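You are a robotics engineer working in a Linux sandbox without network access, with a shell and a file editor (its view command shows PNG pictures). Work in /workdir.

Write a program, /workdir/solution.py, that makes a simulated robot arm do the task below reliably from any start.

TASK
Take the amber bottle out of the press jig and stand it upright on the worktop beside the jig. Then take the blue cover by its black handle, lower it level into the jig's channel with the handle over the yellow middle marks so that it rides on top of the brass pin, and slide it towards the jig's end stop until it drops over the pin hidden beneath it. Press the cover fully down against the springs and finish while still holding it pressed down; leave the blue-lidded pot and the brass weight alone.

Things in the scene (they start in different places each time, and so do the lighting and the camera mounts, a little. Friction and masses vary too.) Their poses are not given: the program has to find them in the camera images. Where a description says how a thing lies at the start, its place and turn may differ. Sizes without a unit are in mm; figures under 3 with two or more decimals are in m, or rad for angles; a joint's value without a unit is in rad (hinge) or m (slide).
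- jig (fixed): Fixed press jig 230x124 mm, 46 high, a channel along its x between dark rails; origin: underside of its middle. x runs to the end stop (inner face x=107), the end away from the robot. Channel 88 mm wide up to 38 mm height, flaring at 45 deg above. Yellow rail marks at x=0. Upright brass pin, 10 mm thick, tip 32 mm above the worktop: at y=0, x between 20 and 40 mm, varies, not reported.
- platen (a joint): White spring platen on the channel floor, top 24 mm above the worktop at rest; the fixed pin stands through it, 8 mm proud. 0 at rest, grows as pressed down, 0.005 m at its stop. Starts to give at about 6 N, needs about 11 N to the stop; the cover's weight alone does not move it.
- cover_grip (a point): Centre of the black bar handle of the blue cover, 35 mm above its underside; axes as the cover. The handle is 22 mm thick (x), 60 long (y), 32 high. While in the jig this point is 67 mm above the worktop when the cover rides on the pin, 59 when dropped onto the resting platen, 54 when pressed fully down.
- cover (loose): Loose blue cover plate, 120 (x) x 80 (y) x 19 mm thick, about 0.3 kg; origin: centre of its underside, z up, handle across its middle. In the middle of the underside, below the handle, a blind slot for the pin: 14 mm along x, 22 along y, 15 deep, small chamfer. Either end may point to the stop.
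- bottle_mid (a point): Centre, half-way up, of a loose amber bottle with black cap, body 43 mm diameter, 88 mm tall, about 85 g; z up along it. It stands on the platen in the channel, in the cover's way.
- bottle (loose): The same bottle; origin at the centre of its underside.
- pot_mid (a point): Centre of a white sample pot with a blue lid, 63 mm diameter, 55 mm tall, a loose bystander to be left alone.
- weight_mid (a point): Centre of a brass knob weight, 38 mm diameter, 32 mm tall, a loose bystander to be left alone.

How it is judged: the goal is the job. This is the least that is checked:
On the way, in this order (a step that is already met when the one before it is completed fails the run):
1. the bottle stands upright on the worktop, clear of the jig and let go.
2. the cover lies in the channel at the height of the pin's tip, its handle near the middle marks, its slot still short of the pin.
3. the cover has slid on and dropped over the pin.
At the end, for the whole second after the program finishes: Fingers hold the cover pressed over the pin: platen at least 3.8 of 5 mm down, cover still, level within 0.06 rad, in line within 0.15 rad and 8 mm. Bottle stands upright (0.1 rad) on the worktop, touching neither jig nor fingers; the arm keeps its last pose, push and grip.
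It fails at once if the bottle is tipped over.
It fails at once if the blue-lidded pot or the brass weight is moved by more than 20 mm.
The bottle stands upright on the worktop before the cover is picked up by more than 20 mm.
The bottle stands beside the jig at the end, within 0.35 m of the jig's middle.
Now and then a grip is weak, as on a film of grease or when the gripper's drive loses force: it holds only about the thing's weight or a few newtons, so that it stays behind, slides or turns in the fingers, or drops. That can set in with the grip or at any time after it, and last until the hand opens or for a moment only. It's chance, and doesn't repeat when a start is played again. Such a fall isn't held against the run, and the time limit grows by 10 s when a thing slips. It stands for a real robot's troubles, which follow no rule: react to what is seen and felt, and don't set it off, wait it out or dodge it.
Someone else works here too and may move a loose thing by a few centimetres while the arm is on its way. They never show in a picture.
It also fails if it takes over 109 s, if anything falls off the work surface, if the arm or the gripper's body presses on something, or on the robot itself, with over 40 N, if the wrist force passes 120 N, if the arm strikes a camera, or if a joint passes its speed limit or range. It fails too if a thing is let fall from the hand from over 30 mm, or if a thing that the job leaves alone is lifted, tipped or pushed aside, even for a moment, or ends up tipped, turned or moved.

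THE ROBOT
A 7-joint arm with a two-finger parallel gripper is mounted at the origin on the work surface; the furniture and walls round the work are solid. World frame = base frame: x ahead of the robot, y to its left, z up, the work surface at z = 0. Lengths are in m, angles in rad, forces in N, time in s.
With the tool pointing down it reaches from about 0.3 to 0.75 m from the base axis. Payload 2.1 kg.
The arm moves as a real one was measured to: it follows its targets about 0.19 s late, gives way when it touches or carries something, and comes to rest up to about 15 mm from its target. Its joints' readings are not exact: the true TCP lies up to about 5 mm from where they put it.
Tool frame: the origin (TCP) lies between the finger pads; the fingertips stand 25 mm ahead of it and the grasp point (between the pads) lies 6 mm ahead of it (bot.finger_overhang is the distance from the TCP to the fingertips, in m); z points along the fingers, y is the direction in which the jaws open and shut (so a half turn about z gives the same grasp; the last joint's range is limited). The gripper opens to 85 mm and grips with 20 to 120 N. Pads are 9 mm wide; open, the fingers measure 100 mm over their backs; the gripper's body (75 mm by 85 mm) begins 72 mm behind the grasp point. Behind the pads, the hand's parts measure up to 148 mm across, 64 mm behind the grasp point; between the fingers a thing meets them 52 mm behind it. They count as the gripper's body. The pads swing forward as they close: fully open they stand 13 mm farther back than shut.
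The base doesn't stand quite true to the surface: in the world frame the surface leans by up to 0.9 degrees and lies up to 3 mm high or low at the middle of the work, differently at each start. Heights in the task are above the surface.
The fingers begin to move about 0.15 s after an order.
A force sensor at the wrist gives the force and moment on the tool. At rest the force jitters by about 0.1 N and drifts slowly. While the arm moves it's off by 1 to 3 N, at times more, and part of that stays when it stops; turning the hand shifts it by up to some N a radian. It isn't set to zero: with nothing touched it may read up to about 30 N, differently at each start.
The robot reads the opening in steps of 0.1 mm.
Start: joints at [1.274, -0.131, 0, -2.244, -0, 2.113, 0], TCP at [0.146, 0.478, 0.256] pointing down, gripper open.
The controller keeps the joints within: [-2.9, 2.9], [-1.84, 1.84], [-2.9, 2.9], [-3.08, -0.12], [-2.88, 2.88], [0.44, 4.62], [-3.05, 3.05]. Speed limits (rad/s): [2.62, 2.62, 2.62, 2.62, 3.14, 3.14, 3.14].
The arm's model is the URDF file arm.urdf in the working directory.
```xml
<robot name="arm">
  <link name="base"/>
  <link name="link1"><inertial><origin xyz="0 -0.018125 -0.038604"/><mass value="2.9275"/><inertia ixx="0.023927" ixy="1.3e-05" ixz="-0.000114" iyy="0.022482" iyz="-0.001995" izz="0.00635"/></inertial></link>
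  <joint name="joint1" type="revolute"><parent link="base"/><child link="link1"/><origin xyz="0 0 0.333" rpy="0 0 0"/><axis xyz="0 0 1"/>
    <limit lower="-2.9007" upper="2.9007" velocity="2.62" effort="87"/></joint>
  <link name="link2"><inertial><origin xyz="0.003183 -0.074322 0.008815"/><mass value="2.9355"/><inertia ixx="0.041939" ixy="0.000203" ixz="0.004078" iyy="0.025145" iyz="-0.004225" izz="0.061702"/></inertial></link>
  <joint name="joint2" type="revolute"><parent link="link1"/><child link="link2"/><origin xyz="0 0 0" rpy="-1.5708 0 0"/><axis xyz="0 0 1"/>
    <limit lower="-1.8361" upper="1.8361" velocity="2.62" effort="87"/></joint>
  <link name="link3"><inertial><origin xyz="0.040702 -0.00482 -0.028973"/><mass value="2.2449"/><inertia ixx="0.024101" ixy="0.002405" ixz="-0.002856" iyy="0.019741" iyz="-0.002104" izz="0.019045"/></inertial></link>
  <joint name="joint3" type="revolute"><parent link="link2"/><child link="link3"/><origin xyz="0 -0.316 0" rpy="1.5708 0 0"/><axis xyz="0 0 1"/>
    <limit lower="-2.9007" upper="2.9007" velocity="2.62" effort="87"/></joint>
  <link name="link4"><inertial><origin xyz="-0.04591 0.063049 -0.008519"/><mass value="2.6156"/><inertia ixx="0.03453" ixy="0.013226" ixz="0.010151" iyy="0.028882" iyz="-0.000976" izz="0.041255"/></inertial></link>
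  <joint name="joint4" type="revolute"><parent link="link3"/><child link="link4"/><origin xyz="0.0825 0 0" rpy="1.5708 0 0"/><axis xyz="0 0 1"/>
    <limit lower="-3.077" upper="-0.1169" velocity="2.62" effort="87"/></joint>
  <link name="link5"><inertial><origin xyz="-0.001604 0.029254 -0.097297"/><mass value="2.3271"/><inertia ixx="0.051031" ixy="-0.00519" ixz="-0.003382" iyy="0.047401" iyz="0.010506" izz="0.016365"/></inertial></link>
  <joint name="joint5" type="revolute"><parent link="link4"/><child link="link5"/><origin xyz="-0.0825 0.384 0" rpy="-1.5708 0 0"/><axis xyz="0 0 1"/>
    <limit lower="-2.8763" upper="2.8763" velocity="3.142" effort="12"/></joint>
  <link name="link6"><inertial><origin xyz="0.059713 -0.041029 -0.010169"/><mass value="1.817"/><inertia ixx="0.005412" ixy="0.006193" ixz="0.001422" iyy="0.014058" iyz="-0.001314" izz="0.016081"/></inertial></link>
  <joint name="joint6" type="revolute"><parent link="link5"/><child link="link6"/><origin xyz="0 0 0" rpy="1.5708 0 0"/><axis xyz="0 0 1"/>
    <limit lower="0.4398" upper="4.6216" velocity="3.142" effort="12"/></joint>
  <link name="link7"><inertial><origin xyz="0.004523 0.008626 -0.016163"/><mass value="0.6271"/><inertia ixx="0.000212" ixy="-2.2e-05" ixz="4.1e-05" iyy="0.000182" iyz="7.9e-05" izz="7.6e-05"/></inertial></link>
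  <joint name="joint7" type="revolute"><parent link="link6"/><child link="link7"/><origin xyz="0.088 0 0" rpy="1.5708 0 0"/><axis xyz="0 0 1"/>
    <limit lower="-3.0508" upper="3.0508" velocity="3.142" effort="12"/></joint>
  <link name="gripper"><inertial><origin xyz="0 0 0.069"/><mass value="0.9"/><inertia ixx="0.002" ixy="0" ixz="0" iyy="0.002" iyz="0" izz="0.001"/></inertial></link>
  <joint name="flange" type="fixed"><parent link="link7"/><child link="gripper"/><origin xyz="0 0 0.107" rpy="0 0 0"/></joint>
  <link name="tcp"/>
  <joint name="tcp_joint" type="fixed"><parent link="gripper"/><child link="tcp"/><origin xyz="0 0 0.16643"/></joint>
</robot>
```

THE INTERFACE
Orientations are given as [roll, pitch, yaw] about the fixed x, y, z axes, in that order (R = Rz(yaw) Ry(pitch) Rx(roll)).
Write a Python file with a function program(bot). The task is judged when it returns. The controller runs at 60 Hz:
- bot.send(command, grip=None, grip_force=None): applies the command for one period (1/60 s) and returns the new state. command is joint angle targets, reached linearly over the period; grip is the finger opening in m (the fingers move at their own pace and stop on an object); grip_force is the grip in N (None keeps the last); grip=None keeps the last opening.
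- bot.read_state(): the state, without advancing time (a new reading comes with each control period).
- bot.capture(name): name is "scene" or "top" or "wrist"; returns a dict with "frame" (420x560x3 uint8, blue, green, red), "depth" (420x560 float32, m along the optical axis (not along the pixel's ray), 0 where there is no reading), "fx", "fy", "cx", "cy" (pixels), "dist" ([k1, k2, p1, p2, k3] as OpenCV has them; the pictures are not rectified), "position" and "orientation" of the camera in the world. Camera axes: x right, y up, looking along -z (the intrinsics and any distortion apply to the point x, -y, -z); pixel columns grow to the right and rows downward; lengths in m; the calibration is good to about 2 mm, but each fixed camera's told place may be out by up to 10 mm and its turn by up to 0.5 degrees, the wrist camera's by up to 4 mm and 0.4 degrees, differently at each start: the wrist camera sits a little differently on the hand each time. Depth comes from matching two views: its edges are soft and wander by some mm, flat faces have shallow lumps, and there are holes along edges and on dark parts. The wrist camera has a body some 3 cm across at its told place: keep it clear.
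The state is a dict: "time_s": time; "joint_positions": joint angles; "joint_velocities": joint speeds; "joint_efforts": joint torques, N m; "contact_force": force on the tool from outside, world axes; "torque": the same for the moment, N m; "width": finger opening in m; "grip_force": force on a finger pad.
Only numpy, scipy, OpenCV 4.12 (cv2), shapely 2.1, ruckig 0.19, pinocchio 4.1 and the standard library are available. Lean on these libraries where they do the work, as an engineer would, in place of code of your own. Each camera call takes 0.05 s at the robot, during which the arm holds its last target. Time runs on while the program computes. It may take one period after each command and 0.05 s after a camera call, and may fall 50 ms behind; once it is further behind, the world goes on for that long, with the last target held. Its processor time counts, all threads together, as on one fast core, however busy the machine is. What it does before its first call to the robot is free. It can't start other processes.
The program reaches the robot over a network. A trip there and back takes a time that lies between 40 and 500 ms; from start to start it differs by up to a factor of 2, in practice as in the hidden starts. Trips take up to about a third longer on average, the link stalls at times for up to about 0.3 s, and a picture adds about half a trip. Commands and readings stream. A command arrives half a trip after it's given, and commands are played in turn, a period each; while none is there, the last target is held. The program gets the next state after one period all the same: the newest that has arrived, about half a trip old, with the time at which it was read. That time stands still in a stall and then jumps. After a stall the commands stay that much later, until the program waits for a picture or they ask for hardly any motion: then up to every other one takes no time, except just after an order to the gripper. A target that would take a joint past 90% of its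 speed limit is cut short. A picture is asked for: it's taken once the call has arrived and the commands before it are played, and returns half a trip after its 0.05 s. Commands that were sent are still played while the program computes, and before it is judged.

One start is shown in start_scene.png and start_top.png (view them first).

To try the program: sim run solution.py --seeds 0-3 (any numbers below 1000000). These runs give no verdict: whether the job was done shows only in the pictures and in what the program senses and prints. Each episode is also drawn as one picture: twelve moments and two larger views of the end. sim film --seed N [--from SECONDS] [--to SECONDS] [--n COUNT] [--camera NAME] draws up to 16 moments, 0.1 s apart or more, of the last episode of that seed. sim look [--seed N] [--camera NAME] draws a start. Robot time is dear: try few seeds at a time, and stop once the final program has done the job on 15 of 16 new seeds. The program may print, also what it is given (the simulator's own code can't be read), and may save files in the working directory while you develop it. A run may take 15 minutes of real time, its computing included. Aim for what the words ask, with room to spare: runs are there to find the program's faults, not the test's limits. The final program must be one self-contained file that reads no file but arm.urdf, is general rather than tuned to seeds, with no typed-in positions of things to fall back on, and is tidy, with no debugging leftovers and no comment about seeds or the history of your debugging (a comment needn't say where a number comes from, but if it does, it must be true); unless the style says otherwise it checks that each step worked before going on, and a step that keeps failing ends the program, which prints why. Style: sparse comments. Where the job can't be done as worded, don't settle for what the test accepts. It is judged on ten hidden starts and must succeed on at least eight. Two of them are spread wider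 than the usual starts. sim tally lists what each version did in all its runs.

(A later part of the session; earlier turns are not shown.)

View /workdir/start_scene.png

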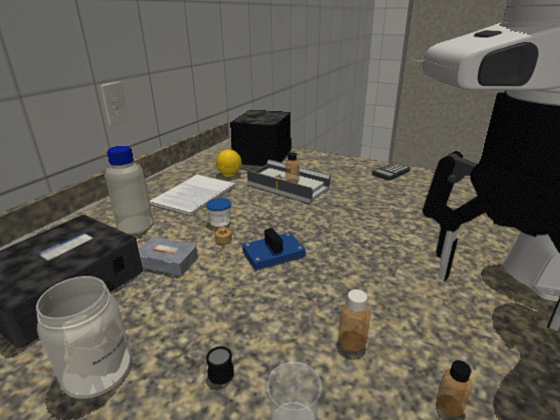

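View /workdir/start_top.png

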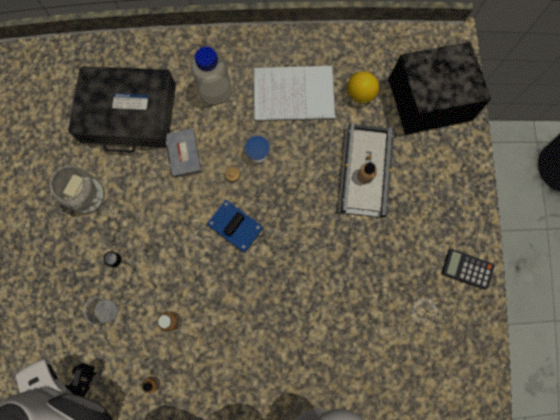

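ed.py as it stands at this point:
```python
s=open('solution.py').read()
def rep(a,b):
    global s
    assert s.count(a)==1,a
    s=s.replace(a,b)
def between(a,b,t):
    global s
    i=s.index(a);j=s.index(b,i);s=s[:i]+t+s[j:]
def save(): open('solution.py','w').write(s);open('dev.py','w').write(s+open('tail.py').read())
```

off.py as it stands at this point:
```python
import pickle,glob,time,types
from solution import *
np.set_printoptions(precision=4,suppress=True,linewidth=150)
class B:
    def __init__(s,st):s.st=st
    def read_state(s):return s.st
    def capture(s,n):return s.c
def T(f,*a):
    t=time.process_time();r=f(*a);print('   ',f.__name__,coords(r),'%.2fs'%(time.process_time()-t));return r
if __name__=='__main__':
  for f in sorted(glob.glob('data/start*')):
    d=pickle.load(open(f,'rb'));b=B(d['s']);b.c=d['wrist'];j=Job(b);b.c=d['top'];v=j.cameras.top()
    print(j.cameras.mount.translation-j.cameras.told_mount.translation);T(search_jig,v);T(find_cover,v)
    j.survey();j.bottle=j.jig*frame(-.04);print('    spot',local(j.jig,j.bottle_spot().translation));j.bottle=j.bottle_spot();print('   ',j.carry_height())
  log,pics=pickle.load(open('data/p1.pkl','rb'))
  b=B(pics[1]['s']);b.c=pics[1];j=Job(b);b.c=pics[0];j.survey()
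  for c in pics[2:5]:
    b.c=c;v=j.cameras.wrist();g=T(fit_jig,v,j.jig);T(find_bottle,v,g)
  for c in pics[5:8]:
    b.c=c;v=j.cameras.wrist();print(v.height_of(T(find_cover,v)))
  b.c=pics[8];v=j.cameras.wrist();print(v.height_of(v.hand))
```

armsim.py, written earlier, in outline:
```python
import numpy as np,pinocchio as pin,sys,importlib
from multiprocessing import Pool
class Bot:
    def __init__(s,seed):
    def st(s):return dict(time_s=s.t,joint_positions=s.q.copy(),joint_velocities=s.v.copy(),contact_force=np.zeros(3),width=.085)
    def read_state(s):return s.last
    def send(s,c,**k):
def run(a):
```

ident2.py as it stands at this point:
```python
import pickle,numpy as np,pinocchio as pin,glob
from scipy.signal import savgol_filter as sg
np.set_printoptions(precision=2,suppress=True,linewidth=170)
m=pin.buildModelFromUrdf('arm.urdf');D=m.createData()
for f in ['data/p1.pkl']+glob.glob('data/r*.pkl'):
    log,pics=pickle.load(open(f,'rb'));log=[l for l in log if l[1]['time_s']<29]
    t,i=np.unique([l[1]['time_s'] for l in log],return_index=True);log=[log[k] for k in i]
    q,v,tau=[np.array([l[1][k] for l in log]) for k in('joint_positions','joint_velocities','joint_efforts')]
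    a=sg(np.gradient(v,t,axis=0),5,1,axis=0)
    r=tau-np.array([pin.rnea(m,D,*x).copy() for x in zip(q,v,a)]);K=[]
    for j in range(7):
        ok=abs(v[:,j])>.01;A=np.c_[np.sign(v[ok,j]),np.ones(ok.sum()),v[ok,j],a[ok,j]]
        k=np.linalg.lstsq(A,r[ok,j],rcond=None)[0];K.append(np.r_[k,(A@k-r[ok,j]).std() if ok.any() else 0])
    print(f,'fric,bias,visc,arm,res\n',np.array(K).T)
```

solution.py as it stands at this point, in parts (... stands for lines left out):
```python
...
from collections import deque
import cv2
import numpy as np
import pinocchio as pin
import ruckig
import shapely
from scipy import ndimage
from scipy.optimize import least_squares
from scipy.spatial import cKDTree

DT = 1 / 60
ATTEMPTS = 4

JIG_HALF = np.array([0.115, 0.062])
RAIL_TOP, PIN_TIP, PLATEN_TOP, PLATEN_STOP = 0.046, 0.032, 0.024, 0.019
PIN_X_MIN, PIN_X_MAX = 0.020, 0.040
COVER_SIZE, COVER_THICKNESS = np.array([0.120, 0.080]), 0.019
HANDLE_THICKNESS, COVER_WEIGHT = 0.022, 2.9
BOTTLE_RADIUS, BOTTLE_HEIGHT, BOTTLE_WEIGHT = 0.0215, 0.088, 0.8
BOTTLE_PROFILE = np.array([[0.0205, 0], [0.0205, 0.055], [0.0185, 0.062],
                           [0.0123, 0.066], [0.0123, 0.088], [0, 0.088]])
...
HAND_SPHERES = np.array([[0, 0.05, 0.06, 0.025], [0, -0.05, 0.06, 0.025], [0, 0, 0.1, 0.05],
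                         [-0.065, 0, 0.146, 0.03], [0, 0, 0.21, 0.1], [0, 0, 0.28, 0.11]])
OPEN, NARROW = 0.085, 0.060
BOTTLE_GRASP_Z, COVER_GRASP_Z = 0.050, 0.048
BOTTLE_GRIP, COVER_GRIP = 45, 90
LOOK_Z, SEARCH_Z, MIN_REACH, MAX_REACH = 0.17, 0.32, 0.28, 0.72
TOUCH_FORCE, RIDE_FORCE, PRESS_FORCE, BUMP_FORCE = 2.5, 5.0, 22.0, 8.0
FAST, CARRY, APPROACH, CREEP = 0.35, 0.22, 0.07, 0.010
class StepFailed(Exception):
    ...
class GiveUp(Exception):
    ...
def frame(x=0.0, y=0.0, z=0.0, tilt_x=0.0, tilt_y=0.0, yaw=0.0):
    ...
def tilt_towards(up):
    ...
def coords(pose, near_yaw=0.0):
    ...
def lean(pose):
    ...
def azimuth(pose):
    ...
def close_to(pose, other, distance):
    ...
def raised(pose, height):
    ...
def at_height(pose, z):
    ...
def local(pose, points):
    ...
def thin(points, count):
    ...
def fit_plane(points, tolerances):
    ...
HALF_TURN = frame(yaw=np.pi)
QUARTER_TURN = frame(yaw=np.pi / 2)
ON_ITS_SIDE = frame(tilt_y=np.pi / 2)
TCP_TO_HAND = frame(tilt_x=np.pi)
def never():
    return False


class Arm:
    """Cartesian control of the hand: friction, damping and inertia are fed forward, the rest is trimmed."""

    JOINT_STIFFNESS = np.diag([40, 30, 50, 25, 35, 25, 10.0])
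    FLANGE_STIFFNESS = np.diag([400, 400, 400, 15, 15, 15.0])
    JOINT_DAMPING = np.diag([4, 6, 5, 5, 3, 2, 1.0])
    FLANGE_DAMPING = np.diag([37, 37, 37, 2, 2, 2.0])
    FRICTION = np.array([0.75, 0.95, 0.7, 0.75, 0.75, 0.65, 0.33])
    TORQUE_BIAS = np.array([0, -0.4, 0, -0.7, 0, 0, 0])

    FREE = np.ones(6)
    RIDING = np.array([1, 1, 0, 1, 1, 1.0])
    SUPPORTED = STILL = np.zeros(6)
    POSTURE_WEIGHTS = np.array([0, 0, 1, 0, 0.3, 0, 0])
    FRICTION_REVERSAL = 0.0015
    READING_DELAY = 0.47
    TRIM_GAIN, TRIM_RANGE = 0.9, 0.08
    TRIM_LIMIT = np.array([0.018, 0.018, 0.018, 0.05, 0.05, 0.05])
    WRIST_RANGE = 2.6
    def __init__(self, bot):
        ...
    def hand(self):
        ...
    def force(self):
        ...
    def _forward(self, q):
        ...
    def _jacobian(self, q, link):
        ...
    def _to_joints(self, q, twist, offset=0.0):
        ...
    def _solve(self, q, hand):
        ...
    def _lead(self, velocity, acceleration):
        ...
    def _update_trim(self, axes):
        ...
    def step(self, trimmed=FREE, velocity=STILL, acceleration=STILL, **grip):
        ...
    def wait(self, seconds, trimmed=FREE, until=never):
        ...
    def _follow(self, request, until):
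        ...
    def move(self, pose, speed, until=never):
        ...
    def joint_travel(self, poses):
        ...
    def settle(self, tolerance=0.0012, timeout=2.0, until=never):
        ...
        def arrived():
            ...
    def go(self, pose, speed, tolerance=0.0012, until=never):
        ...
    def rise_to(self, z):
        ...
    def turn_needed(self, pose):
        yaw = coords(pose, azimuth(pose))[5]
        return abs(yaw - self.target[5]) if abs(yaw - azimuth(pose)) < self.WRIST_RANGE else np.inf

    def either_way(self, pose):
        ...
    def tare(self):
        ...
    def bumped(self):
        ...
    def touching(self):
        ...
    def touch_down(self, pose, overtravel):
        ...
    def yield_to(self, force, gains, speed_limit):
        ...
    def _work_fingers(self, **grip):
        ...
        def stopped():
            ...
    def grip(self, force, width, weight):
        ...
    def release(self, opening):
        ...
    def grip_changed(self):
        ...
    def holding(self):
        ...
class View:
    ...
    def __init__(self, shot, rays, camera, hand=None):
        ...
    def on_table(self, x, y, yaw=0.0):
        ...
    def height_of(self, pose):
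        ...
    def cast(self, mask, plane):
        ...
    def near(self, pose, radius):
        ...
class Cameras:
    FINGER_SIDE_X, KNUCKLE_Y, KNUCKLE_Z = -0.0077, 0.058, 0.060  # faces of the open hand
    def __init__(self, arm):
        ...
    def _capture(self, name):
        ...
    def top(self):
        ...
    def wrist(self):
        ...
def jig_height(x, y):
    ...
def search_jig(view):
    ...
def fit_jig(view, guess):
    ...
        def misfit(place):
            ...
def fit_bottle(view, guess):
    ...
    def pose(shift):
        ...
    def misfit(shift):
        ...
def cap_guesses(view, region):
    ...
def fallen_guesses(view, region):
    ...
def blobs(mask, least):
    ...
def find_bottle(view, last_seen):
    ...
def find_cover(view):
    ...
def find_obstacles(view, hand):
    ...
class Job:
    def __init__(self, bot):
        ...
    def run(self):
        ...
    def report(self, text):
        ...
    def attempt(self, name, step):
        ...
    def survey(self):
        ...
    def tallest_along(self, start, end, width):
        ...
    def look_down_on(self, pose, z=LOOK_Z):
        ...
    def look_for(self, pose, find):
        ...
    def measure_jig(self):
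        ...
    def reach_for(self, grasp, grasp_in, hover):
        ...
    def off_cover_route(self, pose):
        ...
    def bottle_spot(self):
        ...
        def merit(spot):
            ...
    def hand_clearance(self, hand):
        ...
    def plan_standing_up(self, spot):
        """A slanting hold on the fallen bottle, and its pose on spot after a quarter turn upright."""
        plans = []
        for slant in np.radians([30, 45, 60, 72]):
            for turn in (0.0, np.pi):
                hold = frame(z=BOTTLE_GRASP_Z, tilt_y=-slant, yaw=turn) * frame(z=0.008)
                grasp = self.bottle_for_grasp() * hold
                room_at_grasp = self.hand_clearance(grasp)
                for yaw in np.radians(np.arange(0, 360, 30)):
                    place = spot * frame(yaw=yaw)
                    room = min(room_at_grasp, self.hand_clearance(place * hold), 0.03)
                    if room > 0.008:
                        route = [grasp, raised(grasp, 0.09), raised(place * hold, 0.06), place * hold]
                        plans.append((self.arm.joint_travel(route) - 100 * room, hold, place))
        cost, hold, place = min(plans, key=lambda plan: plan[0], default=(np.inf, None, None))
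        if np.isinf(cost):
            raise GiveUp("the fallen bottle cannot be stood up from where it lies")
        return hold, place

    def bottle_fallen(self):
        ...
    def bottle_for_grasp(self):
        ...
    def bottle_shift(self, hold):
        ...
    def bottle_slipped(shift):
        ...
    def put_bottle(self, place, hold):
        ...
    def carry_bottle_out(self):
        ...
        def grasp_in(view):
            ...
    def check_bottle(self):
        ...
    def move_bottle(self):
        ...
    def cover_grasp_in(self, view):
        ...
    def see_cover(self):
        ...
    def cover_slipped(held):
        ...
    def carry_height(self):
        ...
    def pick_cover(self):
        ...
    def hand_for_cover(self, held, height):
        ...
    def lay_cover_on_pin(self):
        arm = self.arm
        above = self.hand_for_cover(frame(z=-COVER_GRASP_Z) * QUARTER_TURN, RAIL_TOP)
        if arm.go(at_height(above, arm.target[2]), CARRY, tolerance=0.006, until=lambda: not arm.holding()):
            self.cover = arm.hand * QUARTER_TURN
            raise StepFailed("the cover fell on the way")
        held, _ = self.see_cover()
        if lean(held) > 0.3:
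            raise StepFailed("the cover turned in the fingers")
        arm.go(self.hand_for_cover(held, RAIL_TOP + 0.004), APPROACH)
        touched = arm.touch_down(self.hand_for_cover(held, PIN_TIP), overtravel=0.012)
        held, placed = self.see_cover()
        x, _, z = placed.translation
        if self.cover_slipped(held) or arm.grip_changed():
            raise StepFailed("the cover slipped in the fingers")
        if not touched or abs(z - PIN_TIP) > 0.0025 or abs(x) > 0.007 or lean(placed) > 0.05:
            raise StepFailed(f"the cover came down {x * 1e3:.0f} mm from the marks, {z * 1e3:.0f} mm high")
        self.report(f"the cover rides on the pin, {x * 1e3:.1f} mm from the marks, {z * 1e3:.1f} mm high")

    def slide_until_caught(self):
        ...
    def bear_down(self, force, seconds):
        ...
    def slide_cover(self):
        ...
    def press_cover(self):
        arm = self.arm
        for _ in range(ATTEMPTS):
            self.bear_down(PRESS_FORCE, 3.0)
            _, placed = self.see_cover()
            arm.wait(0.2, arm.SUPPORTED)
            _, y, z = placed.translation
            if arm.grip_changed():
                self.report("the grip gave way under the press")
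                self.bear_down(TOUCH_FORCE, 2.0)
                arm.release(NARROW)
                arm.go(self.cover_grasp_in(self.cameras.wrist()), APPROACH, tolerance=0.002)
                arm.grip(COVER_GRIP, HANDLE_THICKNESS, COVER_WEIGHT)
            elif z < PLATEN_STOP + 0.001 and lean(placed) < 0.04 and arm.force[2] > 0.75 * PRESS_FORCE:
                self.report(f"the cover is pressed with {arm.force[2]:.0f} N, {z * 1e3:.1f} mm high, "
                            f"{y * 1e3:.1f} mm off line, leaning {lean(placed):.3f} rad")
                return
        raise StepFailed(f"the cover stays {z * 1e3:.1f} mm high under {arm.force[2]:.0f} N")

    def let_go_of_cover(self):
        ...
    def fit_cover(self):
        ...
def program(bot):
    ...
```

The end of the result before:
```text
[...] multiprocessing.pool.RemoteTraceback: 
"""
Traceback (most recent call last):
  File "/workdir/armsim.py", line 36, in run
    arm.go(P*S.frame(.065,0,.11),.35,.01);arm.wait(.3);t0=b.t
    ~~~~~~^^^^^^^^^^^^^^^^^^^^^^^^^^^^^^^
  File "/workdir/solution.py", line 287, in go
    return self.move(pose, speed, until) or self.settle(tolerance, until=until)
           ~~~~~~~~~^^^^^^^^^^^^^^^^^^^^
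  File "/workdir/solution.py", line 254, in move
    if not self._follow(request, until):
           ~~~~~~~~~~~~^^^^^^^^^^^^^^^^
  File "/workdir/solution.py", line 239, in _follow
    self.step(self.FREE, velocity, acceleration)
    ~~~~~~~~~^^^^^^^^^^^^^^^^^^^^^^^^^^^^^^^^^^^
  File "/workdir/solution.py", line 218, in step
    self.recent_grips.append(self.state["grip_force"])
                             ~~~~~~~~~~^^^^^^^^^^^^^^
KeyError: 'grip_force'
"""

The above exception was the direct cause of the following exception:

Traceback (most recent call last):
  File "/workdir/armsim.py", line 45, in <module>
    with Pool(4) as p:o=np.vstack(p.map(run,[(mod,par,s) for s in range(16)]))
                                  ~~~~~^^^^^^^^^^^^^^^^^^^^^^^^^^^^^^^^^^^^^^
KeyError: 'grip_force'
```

```bash
cd /workdir; python3 - <<'E'
from ed import *
rep('''                        plans.append((self.arm.joint_travel(route) - 100 * room, hold, place))''','''                        cost = self.arm.joint_travel(route) + 6 * abs(slant - np.pi / 4) - 100 * room
                        plans.append((cost, hold, place))''')
save()
E
export OMP_NUM_THREADS=1; sed -i 's/width=.085)/width=.085,grip_force=0)/' armsim.py; python3 armsim.py "[('solution',{})]"
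cat > fuzz.py <<'E'
from off import *
import armsim
a=Arm(armsim.Bot(0));a.step=lambda *x,**k:None;r=np.random.default_rng(0);bad=0
for i in range(6000):
    a.target=np.r_[r.uniform(.3,.6),r.uniform(-.3,.3),r.uniform(.05,.2),r.normal(0,.01,2),r.uniform(-2,2)]
    d=r.normal(0,1,6)*10.**r.uniform(-12,-.7,6)*(r.random(6)<.7);p=r.choice([0,.03,.5])
    try:a.move(frame(*(a.target+d)),r.choice([.35,.22,.07,.05,.01]),lambda:r.random()<p)
    except Exception as e: bad+=1;print(str(e)[:300])
print('ruckig errors',bad)
E
python3 fuzz.py | tail -20
cat > topple.py <<'E'

_pb=Job.put_bottle
def _p(s,place,hold):
    if not hasattr(s,'once'):
        s.once=1;print('INJECT');_pb(s,place*frame(z=.015,yaw=YAW)*frame(tilt_y=TILT),hold)
    else:_pb(s,place,hold)
Job.put_bottle=_p
E
(cat dev.py; sed 's/YAW/.6/;s/TILT/.75/' topple.py) > inj_t1.py; (cat dev.py; sed 's/YAW/-.5/;s/TILT/-.95/' topple.py) > inj_t2.py
sim run inj_t1.py --seeds 10; sim run inj_t2.py --seeds 4
```

```text
t_hover t_desc maxlat overshoot endlat endz endrot
solution {} [ 1.1  2.   1.1 -0.4  0.9  0.5  1.2] [1.9 3.4 2.6 0.3 1.4 1.2 2. ]
ruckig errors 0
seed 10: ran (91.51 s, 2.79 s of it while the program computed)
  peaks (forces smoothed over 0.04 s; joint_speed as a share of its limit): {'wrist_N': 17.22, 'joint_speed': 0.75}
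  printed:
      0.0 s  survey the worktop: done
              bottle [ 535.2 -173.8   24.8    3.6   -2.7   -0. ]
      3.4 s  measure the jig: done
              bottle [ 532.9 -172.6   24.3   15.7   -1.9   -0. ]
              bottle [ 532.8 -172.2   24.4    5.2   -7.4   -0. ]
      9.2 s     bottle held [  2.5  -0.1  -1.3  -1.  -12.6   0. ]
    INJECT
     10.9 s     bottle held [  2.5  -0.5  -1.3  -7.4 -12.5  -0. ]
              bottle [  478.6  -276.6    23.2  -627.5 -1437.6  2730. ]
     21.3 s  stand the bottle beside the jig: it does not yet stand clear of the jig
     21.3 s  the bottle has fallen over
              bottle [  477.5  -274.1    22.7  -633.1 -1421.5  2722.6]
              bottle [  477.8  -273.2    22.8  -629.1 -1424.4  2725.5]
     32.8 s     bottle held [  11.5    0.2    1.8   -2.2 -192.9    0. ]
     32.8 s  the grip on the bottle gave way on lifting
     32.8 s     bottle held [  11.6    0.2    1.7   -1.6 -193.2    0. ]
              bottle [  474.2  -279.     22.6  -637.5 -1424.9  2720.9]
     43.7 s  stand the bottle beside the jig: it does not yet stand clear of the jig
     43.7 s  the bottle has fallen over
              bottle [  478.6  -275.8    22.8  -627.4 -1427.2  2727.4]
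              bottle [  478.7  -275.3    22.8  -632.1 -1425.   2724. ]
     53.1 s     bottle held [  3.3   0.    1.3  -4.6 -15.6  -0. ]
     56.8 s     bottle held [  3.1   0.2   1.1  -2.1 -15.1   0. ]
              bottle [ 477.2 -278.1   -0.   -13.3   23.5    0.1]
     66.5 s  stand the bottle beside the jig: done
     75.1 s     held [  -0.9   -0.2  -49.1   -3.1    1.  1569.9] placed [-238.7  443.2   60.3   -0.4    2.3 1341. ] F [-0.   0.1 -3.1]
     78.3 s     held [   -1.2    -0.3   -49.1    -2.8     2.7 -1565. ] placed [   -0.9     2.     64.2     7.7     2.  -3137.5] F [ 0.8 -1.8 -4. ]
     82.2 s     held [   -1.     -0.3   -49.1    -2.6     2.5 -1571.6] placed [   1.1   -1.2   32.    -4.7   -4.3 3136. ] F [-0.6  0.   3.1]
     82.2 s  the cover rides on the pin, 1.1 mm from the marks, 32.0 mm high
     86.3 s     held [   -1.1    -0.3   -49.1    -4.7     5.2 -1572.1] placed [  26.    -0.9   24.6   -2.2    8.2 3138.6] F [-0.2 -0.5  3.8]
     86.3 s  the cover dropped over the pin, 26.0 mm from the marks, 24.6 mm high
     89.5 s     held [   -1.2    -0.2   -49.     -1.9     6.5 -1571.9] placed [  25.7   -0.9   19.4   -0.5   12.1 3138.8] F [-3.4  0.3 20.4]
     90.0 s  the cover is pressed with 21 N, 19.4 mm high, -0.9 mm off line, leaning 0.012 rad
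     90.0 s  fit and press the cover: done
    data/r71621735.pkl
seed 10 drawn, picture: /workdir/pics/film_23_10.png
1 run
seed 4: ran (69.68 s, 2.4 s of it while the program computed)
  peaks (forces smoothed over 0.04 s; joint_speed as a share of its limit): {'wrist_N': 18.15, 'joint_speed': 0.65}
  printed:
      0.0 s  survey the worktop: done
              bottle [ 517.2 -257.7   28.7  -14.4   21.7   -0.1]
      3.6 s  measure the jig: done
              bottle [ 515.6 -256.5   28.3   -8.2   12.    -0. ]
              bottle [ 515.4 -255.9   28.5  -10.5   11.8   -0. ]
      9.3 s     bottle held [ 1.1  0.3 -1.3  7.5 -2.5  0. ]
    INJECT
     11.1 s     bottle held [ 1.   0.1 -1.2  3.5 -0.8  0. ]
              bottle [  462.2  -131.     26.8  1168.7 -1027.9 -2292.1]
     21.6 s  stand the bottle beside the jig: it does not yet stand clear of the jig
     21.6 s  the bottle has fallen over
              bottle [  457.1  -127.8    25.3  1149.4 -1029.  -2300.9]
              bottle [  457.   -127.4    25.5  1154.7 -1024.  -2296.1]
              bottle [  457.5  -127.6    25.6  1147.5 -1028.3 -2301.2]
     32.5 s     bottle held [0.7 0.4 0.4 3.8 1.7 0. ]
     35.6 s     bottle held [0.6 0.2 0.2 1.1 3.7 0. ]
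              bottle [ 470.1 -122.8    4.5  -10.2    9.5   -0. ]
     43.7 s  stand the bottle beside the jig: done
     52.1 s     held [   -0.8     0.1   -49.3     0.2    -0.2 -1563.3] placed [-184.2  551.9  109.2    7.3   -4.9 1341.4] F [ 0.1 -0.3 -1.9]
     55.8 s     held [  -0.8   -0.   -49.3   -0.6    0.1 1570.1] placed [    0.3    -0.2   107.6     2.5    -4.2 -3141.1] F [-3.   0.3 -2.5]
     60.1 s     held [  -0.8   -0.   -49.3   -1.5   -0.3 1570. ] placed [    1.5     0.2    32.3     0.4    -6.4 -3141.6] F [-0.5  0.3  3.5]
     60.1 s  the cover rides on the pin, 1.5 mm from the marks, 32.3 mm high
     64.4 s     held [  -0.8   -0.1  -49.3   -2.3   -0.9 1569.8] placed [   29.9     1.4    24.5     1.7     2.1 -3141.1] F [-0.5  0.1  3.6]
     64.4 s  the cover dropped over the pin, 29.9 mm from the marks, 24.5 mm high
     67.7 s     held [  -0.9   -0.2  -49.2   -5.6   -0.7 1573.9] placed [   30.1     1.3    19.4     2.      2.9 -3137.9] F [-3.3  1.4 19.9]
     68.1 s  the cover is pressed with 21 N, 19.4 mm high, 1.3 mm off line, leaning 0.004 rad
     68.1 s  fit and press the cover: done
    data/r65426264.pkl
seed 4 drawn, picture: /workdir/pics/film_24_4.png
1 run
```

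```bash
cd /workdir; python3 - <<'E'
from ed import *
rep("WRIST_RANGE = 2.6","WRIST_COMFORT = 2.25")
rep('''        yaw = coords(pose, azimuth(pose))[5]
        return abs(yaw - self.target[5]) if abs(yaw - azimuth(pose)) < self.WRIST_RANGE else np.inf''','''        """The turn of the hand to reach pose, with a penalty towards the last joint's limits."""
        yaw = coords(pose, azimuth(pose))[5]
        return abs(yaw - self.target[5]) + 10 * max(abs(yaw - azimuth(pose)) - self.WRIST_COMFORT, 0)''')
rep('''        if lean(held) > 0.3:
            raise StepFailed("the cover turned in the fingers")''','''        if lean(held) > 0.3 or np.linalg.norm(held.translation + [0, 0, COVER_GRASP_Z]) > 0.03:
            raise StepFailed("the cover no longer sits in the fingers")''')
rep("PLATEN_STOP + 0.001 ","PLATEN_STOP + 0.0012 ")
rep("RAIL_TOP, PIN_TIP, PLATEN_TOP, PLATEN_STOP = 0.046, 0.032, 0.024, 0.019","RAIL_TOP, PIN_TIP, PLATEN_STOP = 0.046, 0.032, 0.019")
save()
E
cat > off4.py <<'E'
from off import *
import solution as S
mt=cv2.matchTemplate
for f in sorted(glob.glob('data/r*.pkl')):
    log,pics=pickle.load(open(f,'rb'));b=B(pics[0]['s']);b.c=pics[0];j=Job(b);b.c=pics[1];v=j.cameras.top();C=[]
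    def m(*a,mask):
        c=mt(*a,mask=mask);C.append(c/mask.sum());return c
    cv2.matchTemplate=m;search_jig(v);C=np.sqrt(np.min(C,0));i=np.unravel_index(C.argmin(),C.shape);best=C.min();C[max(i[0]-25,0):i[0]+25,max(i[1]-25,0):i[1]+25]=1
    o=[]
    for k,w in ((1,j.cameras.top),(-1,j.cameras.wrist)):
        b.c=pics[k];v=w()
        try:c=find_cover(v)
        except StepFailed: continue
        p=local(c,v.points);k=v.valid&(abs(abs(p[...,0])-.035)<.008)&(abs(p[...,1])<.025)&(abs(p[...,2]-.019)<.004)
        if k.any():o.append(np.percentile(v.hsv[k],[5,95],axis=0).T.ravel().astype(int))
    print('%.1f %.1f'%(best*1e3,C.min()*1e3),*o)
E
OMP_NUM_THREADS=1 python3 off4.py; awk 'length>120' solution.py; wc -l solution.py; sed -n '/^class Job/,$p' solution.py
```

```text
956 solution.py
class Job:
    def __init__(self, bot):
        self.arm = Arm(bot)
        self.cameras = Cameras(self.arm)
        self.jig = self.bottle = self.cover = self.obstacles = None

    def run(self):
        self.attempt("survey the worktop", self.survey)
        self.attempt("measure the jig", self.measure_jig)
        self.attempt("stand the bottle beside the jig", self.move_bottle)
        self.attempt("fit and press the cover", self.fit_cover)

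    def report(self, text):
        print(f"{self.arm.state['time_s']:5.1f} s  {text}")

    def attempt(self, name, step):
        for _ in range(ATTEMPTS):
            try:
                step()
            except StepFailed as problem:
                reason = problem
                self.report(f"{name}: {reason}")
            else:
                self.report(f"{name}: done")
                return
        raise GiveUp(f"could not {name} in {ATTEMPTS} attempts: {reason}")

    def survey(self):
        view = self.cameras.top()
        self.jig, self.cover = search_jig(view), find_cover(view)
        obstacles = find_obstacles(view, self.arm.hand)
        for pose, half in ((self.jig, JIG_HALF), (self.cover, COVER_SIZE / 2)):
            obstacles = obstacles[(np.abs(local(pose, obstacles)[:, :2]) > half + 0.022).any(1)]
        self.obstacles = obstacles

    def tallest_along(self, start, end, width):
        """Height of the tallest bystander within width of the straight way between two poses."""
        way = shapely.LineString([start.translation[:2], end.translation[:2]]).buffer(width)
        x, y, height = self.obstacles.T
        return height[shapely.contains_xy(way, x, y)].max(initial=0.0)

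    def look_down_on(self, pose, z=LOOK_Z):
        """A wrist view from above pose, or as near as the arm reaches, with the jaws along its x."""
        arm = self.arm
        x, y, _, _, _, yaw = coords(pose)
        hand = arm.either_way(frame(x, y, yaw=yaw) * QUARTER_TURN) * frame(*-self.cameras.mount.translation[:2])
        reach = np.linalg.norm(hand.translation)
        hand.translation = hand.translation * np.clip(reach, MIN_REACH, MAX_REACH) / reach
        z = max(z, self.tallest_along(arm.hand, hand, 0.08) + 0.05)
        arm.rise_to(z)
        arm.go(at_height(hand, z), FAST, tolerance=0.01)
        return self.cameras.wrist()

    def look_for(self, pose, find):
        """Apply find to a view of pose, or to a wider view if that fails."""
        try:
            return find(self.look_down_on(pose))
        except StepFailed:
            return find(self.look_down_on(pose, SEARCH_Z))

    def measure_jig(self):
        view = self.look_down_on(self.jig)
        jig = fit_jig(view, self.jig)
        shift = np.r_[(jig.translation - self.jig.translation)[:2], 0.0]  # the top camera's error
        self.obstacles += shift
        self.jig, self.cover = jig, frame(*shift) * self.cover
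        self.bottle = find_bottle(view, jig)

    def reach_for(self, grasp, grasp_in, hover):
        """Bring the open fingers round a thing, following it if it is moved meanwhile."""
        arm = self.arm
        for _ in range(ATTEMPTS):
            arm.go(grasp * frame(z=hover), CARRY, tolerance=0.003)
            aimed, grasp = grasp, grasp_in(self.cameras.wrist())
            if not close_to(grasp, aimed, 0.006):
                continue
            arm.tare()
            if arm.go(grasp, APPROACH, until=arm.bumped):
                self.report("the fingers met something on the way down")
            elif close_to(grasp_in(self.cameras.wrist()), arm.hand, 0.0045):
                return
        raise StepFailed("the fingers could not be brought round it")

    # ---- bottle

    def off_cover_route(self, pose):
        route = shapely.LineString([self.cover.translation[:2], self.jig.translation[:2]])
        return route.distance(shapely.Point(pose.translation[:2]))

    def bottle_spot(self):
        """A free place beside the jig: in easy reach, out of the cover's way, away from the worktop's edge."""
        obstacles = cKDTree(self.obstacles[:, :2])
        edges = cKDTree(self.obstacles[self.obstacles[:, 2] < -0.1, :2])

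        def merit(spot):
            place = spot.translation[:2]
            room, reach = obstacles.query(place)[0], np.linalg.norm(place)
            return (15 * min(room, 0.07) + 2 * min(room, 0.11) + min(edges.query(place)[0], 0.3)
                    + 5 * min(self.off_cover_route(spot), 0.125)
                    + 15 * min(np.linalg.norm(place - self.cover.translation[:2]), 0.17)
                    - 15 * max(0.36 - reach, reach - 0.68, 0)
                    - np.linalg.norm(place - self.bottle.translation[:2]))
        spot = max((self.jig * frame(x, side * y) for x in np.arange(-0.14, 0.141, 0.01)
                    for y in (0.115, 0.13, 0.15) for side in (-1, 1)), key=merit)
        if obstacles.query(spot.translation[:2])[0] < 0.05:
            raise GiveUp("there is no free place for the bottle beside the jig")
        return spot

    def hand_clearance(self, hand):
        rails = [(self.jig * frame(x, y, RAIL_TOP)).translation
                 for x in np.linspace(-JIG_HALF[0], JIG_HALF[0], 12) for y in (-0.055, 0.055)]
        things = np.r_[self.obstacles, rails]
        things = things[np.linalg.norm(things[:, :2] - hand.translation[:2], axis=1) < 0.42]
        offset = local(hand.inverse(), HAND_SPHERES[:, :3])[:, None] - things
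        offset[..., 2] = np.maximum(offset[..., 2], 0)
        return (np.linalg.norm(offset, axis=2).min(1) - HAND_SPHERES[:, 3]).min()

    def plan_standing_up(self, spot):
        """A slanting hold on the fallen bottle, and its pose on spot after a quarter turn upright."""
        plans = []
        for slant in np.radians([30, 45, 60, 72]):
            for turn in (0.0, np.pi):
                hold = frame(z=BOTTLE_GRASP_Z, tilt_y=-slant, yaw=turn) * frame(z=0.008)
                grasp = self.bottle_for_grasp() * hold
                room_at_grasp = self.hand_clearance(grasp)
                for yaw in np.radians(np.arange(0, 360, 30)):
                    place = spot * frame(yaw=yaw)
                    room = min(room_at_grasp, self.hand_clearance(place * hold), 0.03)
                    if room > 0.008:
                        route = [grasp, raised(grasp, 0.09), raised(place * hold, 0.06), place * hold]
                        cost = self.arm.joint_travel(route) + 6 * abs(slant - np.pi / 4) - 100 * room
                        plans.append((cost, hold, place))
        cost, hold, place = min(plans, key=lambda plan: plan[0], default=(np.inf, None, None))
        if np.isinf(cost):
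            raise GiveUp("the fallen bottle cannot be stood up from where it lies")
        return hold, place

    def bottle_fallen(self):
        return lean(self.bottle) > 0.8

    def bottle_for_grasp(self):
        """The bottle's pose, spun about its axis to suit the jaws."""
        if self.bottle_fallen():
            axis = self.bottle.rotation[:, 2]
            return frame(*self.bottle.translation, yaw=np.arctan2(axis[1], axis[0])) * frame(tilt_y=lean(self.bottle))
        middle = (self.bottle * frame(z=BOTTLE_GRASP_Z)).translation
        tilt = coords(self.jig if lean(self.bottle) < 0.1 else self.bottle)[3:5]
        grasp = self.arm.either_way(frame(*middle, *tilt, coords(self.jig)[5]) * QUARTER_TURN)
        return grasp * frame(z=-BOTTLE_GRASP_Z)

    def bottle_shift(self, hold):
        """How the bottle has moved in the fingers, or None if it is not seen there."""
        view = self.cameras.wrist()
        expected = view.hand * hold.inverse()
        for slid in (0.0, 0.02, 0.04):
            bottle = fit_bottle(view, raised(expected, -slid))
            if bottle is not None:
                return expected.actInv(bottle)
        return None

    @staticmethod
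    def bottle_slipped(shift):
        return shift is None or lean(shift) > 0.07 or abs(shift.translation[2]) > 0.004

    def put_bottle(self, place, hold):
        """Set the bottle down on place, allowing for how it now sits in the fingers."""
        arm = self.arm
        self.bottle = place
        shift = self.bottle_shift(hold)
        arm.step()
        if not arm.holding():
            self.report("the bottle is no longer in the fingers")
            return
        if shift is not None and self.bottle_slipped(shift) and lean(shift) < 0.6:
            hold = shift.inverse() * hold
        down = place * hold
        arm.go(at_height(down, max(arm.target[2], down.translation[2])), APPROACH, tolerance=0.004)
        if not arm.touch_down(down, overtravel=0.009):
            self.report("no firm support was felt under the bottle")

    def carry_bottle_out(self):
        arm, fallen = self.arm, self.bottle_fallen()
        if fallen:
            self.report("the bottle has fallen over")
            hold, place = self.plan_standing_up(self.bottle_spot())
            arm.release(NARROW)
            arm.move(at_height(self.bottle_for_grasp() * hold * frame(z=0.075), LOOK_Z), CARRY)
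        else:
            hold = frame(z=BOTTLE_GRASP_Z)
            place = frame(*coords(self.bottle_spot())[:5], coords(self.bottle_for_grasp())[5])

        def grasp_in(view):
            self.bottle = find_bottle(view, self.bottle)
            if self.bottle_fallen() != fallen:
                raise StepFailed("the bottle no longer lies as it did")
            return self.bottle_for_grasp() * hold
        self.reach_for(self.bottle_for_grasp() * hold, grasp_in, hover=0.075)
        start = frame(*arm.target) * hold.inverse()
        arm.grip(BOTTLE_GRIP, 2 * BOTTLE_RADIUS, BOTTLE_WEIGHT)
        z = self.jig.translation[2] + RAIL_TOP + 0.017 + BOTTLE_GRASP_Z
        if (arm.go(at_height(frame(*arm.target), z), CARRY, tolerance=0.006, until=arm.grip_changed)
                or self.bottle_slipped(self.bottle_shift(hold)) or arm.wait(0.15, until=arm.grip_changed)):
            self.report("the grip on the bottle gave way on lifting")
            self.put_bottle(start, hold)
        else:
            arm.go(at_height(place * hold, z), CARRY, tolerance=0.006)
            self.put_bottle(place, hold)

    def check_bottle(self):
        """Let go, back away, and see whether the bottle stands on the worktop clear of the jig."""
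        arm = self.arm
        arm.release(NARROW if self.bottle_fallen() else OPEN)
        if arm.target[2] < LOOK_Z - 0.01:
            arm.move(frame(*arm.target) * frame(z=0.08), CARRY)
        arm.step(grip=OPEN)
        last_seen = frame(*self.bottle.translation, yaw=coords(self.jig)[5])
        self.bottle = self.look_for(last_seen, lambda view: find_bottle(view, last_seen))
        placed = self.jig.actInv(self.bottle)
        gap = np.linalg.norm(np.maximum(np.abs(placed.translation[:2]) - JIG_HALF, 0)) - BOTTLE_RADIUS
        return 0.012 < gap < 0.17 and abs(placed.translation[2]) < 0.007 and lean(placed) < 0.15

    def move_bottle(self):
        reason = "it does not yet stand clear of the jig"
        try:
            self.carry_bottle_out()
        except StepFailed as problem:
            reason = str(problem)
        if not self.check_bottle():
            raise StepFailed(reason)

    # ---- cover

    def cover_grasp_in(self, view):
        self.cover = find_cover(view)
        return self.arm.either_way(self.cover * frame(z=COVER_GRASP_Z) * QUARTER_TURN)

    def see_cover(self):
        """The cover's pose in the hand, and in the jig with its height taken from the worktop in view."""
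        view = self.cameras.wrist()
        self.cover = find_cover(view)
        return view.hand.actInv(self.cover), at_height(self.jig.actInv(self.cover), view.height_of(self.cover))

    @staticmethod
    def cover_slipped(held):
        return lean(held) > 0.06 or abs(held.translation[2] + COVER_GRASP_Z) > 0.006

    def carry_height(self):
        """Height of the cover's underside that clears everything on its way to the jig."""
        bottle = BOTTLE_HEIGHT if self.off_cover_route(self.bottle) < 0.105 else 0.0
        return max(RAIL_TOP, bottle, self.tallest_along(self.cover, self.jig, 0.1)) + 0.02

    def pick_cover(self):
        arm = self.arm
        grasp = self.look_for(self.cover, self.cover_grasp_in)
        arm.step(grip=NARROW)
        self.reach_for(grasp, self.cover_grasp_in, hover=0.05)
        arm.grip(COVER_GRIP, HANDLE_THICKNESS, COVER_WEIGHT)
        floor = max(self.jig.translation[2], self.cover.translation[2] - RAIL_TOP)
        lifted = at_height(frame(*arm.target), floor + self.carry_height() + COVER_GRASP_Z)
        if (arm.go(lifted, CARRY, tolerance=0.006, until=arm.grip_changed)
                or self.cover_slipped(self.see_cover()[0])):
            raise StepFailed("the cover slipped on lifting")

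    def hand_for_cover(self, held, height):
        """The hand pose that holds the cover level over the middle marks."""
        place = self.jig * frame(z=height)
        return min(place * held.inverse(), place * HALF_TURN * held.inverse(), key=self.arm.turn_needed)

    def lay_cover_on_pin(self):
        arm = self.arm
        above = self.hand_for_cover(frame(z=-COVER_GRASP_Z) * QUARTER_TURN, RAIL_TOP)
        if arm.go(at_height(above, arm.target[2]), CARRY, tolerance=0.006, until=lambda: not arm.holding()):
            self.cover = arm.hand * QUARTER_TURN
            raise StepFailed("the cover fell on the way")
        held, _ = self.see_cover()
        if lean(held) > 0.3 or np.linalg.norm(held.translation + [0, 0, COVER_GRASP_Z]) > 0.03:
            raise StepFailed("the cover no longer sits in the fingers")
        arm.go(self.hand_for_cover(held, RAIL_TOP + 0.004), APPROACH)
        touched = arm.touch_down(self.hand_for_cover(held, PIN_TIP), overtravel=0.012)
        held, placed = self.see_cover()
        x, _, z = placed.translation
        if self.cover_slipped(held) or arm.grip_changed():
            raise StepFailed("the cover slipped in the fingers")
        if not touched or abs(z - PIN_TIP) > 0.0025 or abs(x) > 0.007 or lean(placed) > 0.05:
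            raise StepFailed(f"the cover came down {x * 1e3:.0f} mm from the marks, {z * 1e3:.0f} mm high")
        self.report(f"the cover rides on the pin, {x * 1e3:.1f} mm from the marks, {z * 1e3:.1f} mm high")

    def slide_until_caught(self):
        """Slide towards the end stop, bearing down lightly, until the hand sinks or is held back."""
        arm, ahead = self.arm, self.jig.rotation[:, 0]
        ride_z = local(self.jig, arm.hand.translation)[2]
        for _ in range(round(9 / DT)):
            arm.target[:3] += ahead * CREEP * DT
            arm.yield_to([0, 0, RIDE_FORCE], [0, 0, 0.0015], 0.01)
            arm.step(arm.RIDING, np.r_[ahead * CREEP, 0, 0, 0])
            x, _, z = local(self.jig, arm.hand.translation)
            if z < ride_z - 0.003 or -arm.force @ ahead > 10 or x > PIN_X_MAX + 0.007:
                break
        self.bear_down(RIDE_FORCE, 1.2)

    def bear_down(self, force, seconds):
        for _ in range(round(seconds / DT)):
            self.arm.yield_to([0, 0, force], [0.0008, 0.0008, 0.0018], 0.015)
            self.arm.step(self.arm.SUPPORTED)

    def slide_cover(self):
        for _ in range(ATTEMPTS):
            self.slide_until_caught()
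            _, placed = self.see_cover()
            x, _, z = placed.translation
            if z < PIN_TIP - 0.004 and x > PIN_X_MIN - 0.006 and lean(placed) < 0.06:
                self.report(f"the cover dropped over the pin, {x * 1e3:.1f} mm from the marks, {z * 1e3:.1f} mm high")
                return
            if x > PIN_X_MAX + 0.004 or lean(placed) > 0.06:
                break
        raise StepFailed("the cover did not drop over the pin")

    def press_cover(self):
        arm = self.arm
        for _ in range(ATTEMPTS):
            self.bear_down(PRESS_FORCE, 3.0)
            _, placed = self.see_cover()
            arm.wait(0.2, arm.SUPPORTED)
            _, y, z = placed.translation
            if arm.grip_changed():
                self.report("the grip gave way under the press")
                self.bear_down(TOUCH_FORCE, 2.0)
                arm.release(NARROW)
                arm.go(self.cover_grasp_in(self.cameras.wrist()), APPROACH, tolerance=0.002)
                arm.grip(COVER_GRIP, HANDLE_THICKNESS, COVER_WEIGHT)
            elif z < PLATEN_STOP + 0.0012 and lean(placed) < 0.04 and arm.force[2] > 0.75 * PRESS_FORCE:
                self.report(f"the cover is pressed with {arm.force[2]:.0f} N, {z * 1e3:.1f} mm high, "
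                            f"{y * 1e3:.1f} mm off line, leaning {lean(placed):.3f} rad")
                return
        raise StepFailed(f"the cover stays {z * 1e3:.1f} mm high under {arm.force[2]:.0f} N")

    def let_go_of_cover(self):
        """Open the hand, after lowering the cover onto whatever is below if it hangs."""
        arm = self.arm
        arm.wait(0.4, arm.SUPPORTED)
        if arm.holding() and not arm.touching():
            try:
                drop = self.see_cover()[1].translation[2]
            except StepFailed:
                drop = arm.hand.translation[2] - COVER_GRASP_Z
            if drop > 0.003:
                arm.touch_down(raised(frame(*arm.target), -drop), overtravel=0.008)
        if arm.force[2] > BUMP_FORCE:
            self.bear_down(TOUCH_FORCE, 1.5)
        arm.release(NARROW)
        arm.move(frame(*arm.target) * frame(z=0.04), CARRY)

    def fit_cover(self):
        try:
            self.pick_cover()
            self.lay_cover_on_pin()
            self.slide_cover()
            self.press_cover()
        except StepFailed:
            self.let_go_of_cover()
            raise


def program(bot):
    try:
        Job(bot).run()
    except GiveUp as reason:
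        print(f"Stopped: {reason}")
Traceback (most recent call last):
  File "/workdir/off4.py", line 8, in <module>
    cv2.matchTemplate=m;search_jig(v);C=np.sqrt(np.min(C,0));i=np.unravel_index(C.argmin(),C.shape);best=C.min();C[max(i[0]-25,0):i[0]+25,max(i[1]-25,0):i[1]+25]=1
                        ~~~~~~~~~~^^^
  File "/workdir/solution.py", line 448, in search_jig
    cost = cv2.matchTemplate(heights, jig_height(x, y).astype(np.float32), cv2.TM_SQDIFF, mask=mask)
                                      ~~~~~~~~~~^^^^^^
  File "/workdir/solution.py", line 433, in jig_height
    [0.0, 0.012, np.minimum(y - 0.006, RAIL_TOP), 0.034, 0.012, 0.012], PLATEN_TOP)
                                                                        ^^^^^^^^^^
NameError: name 'PLATEN_TOP' is not defined. Did you mean: 'PLATEN_STOP'?
```

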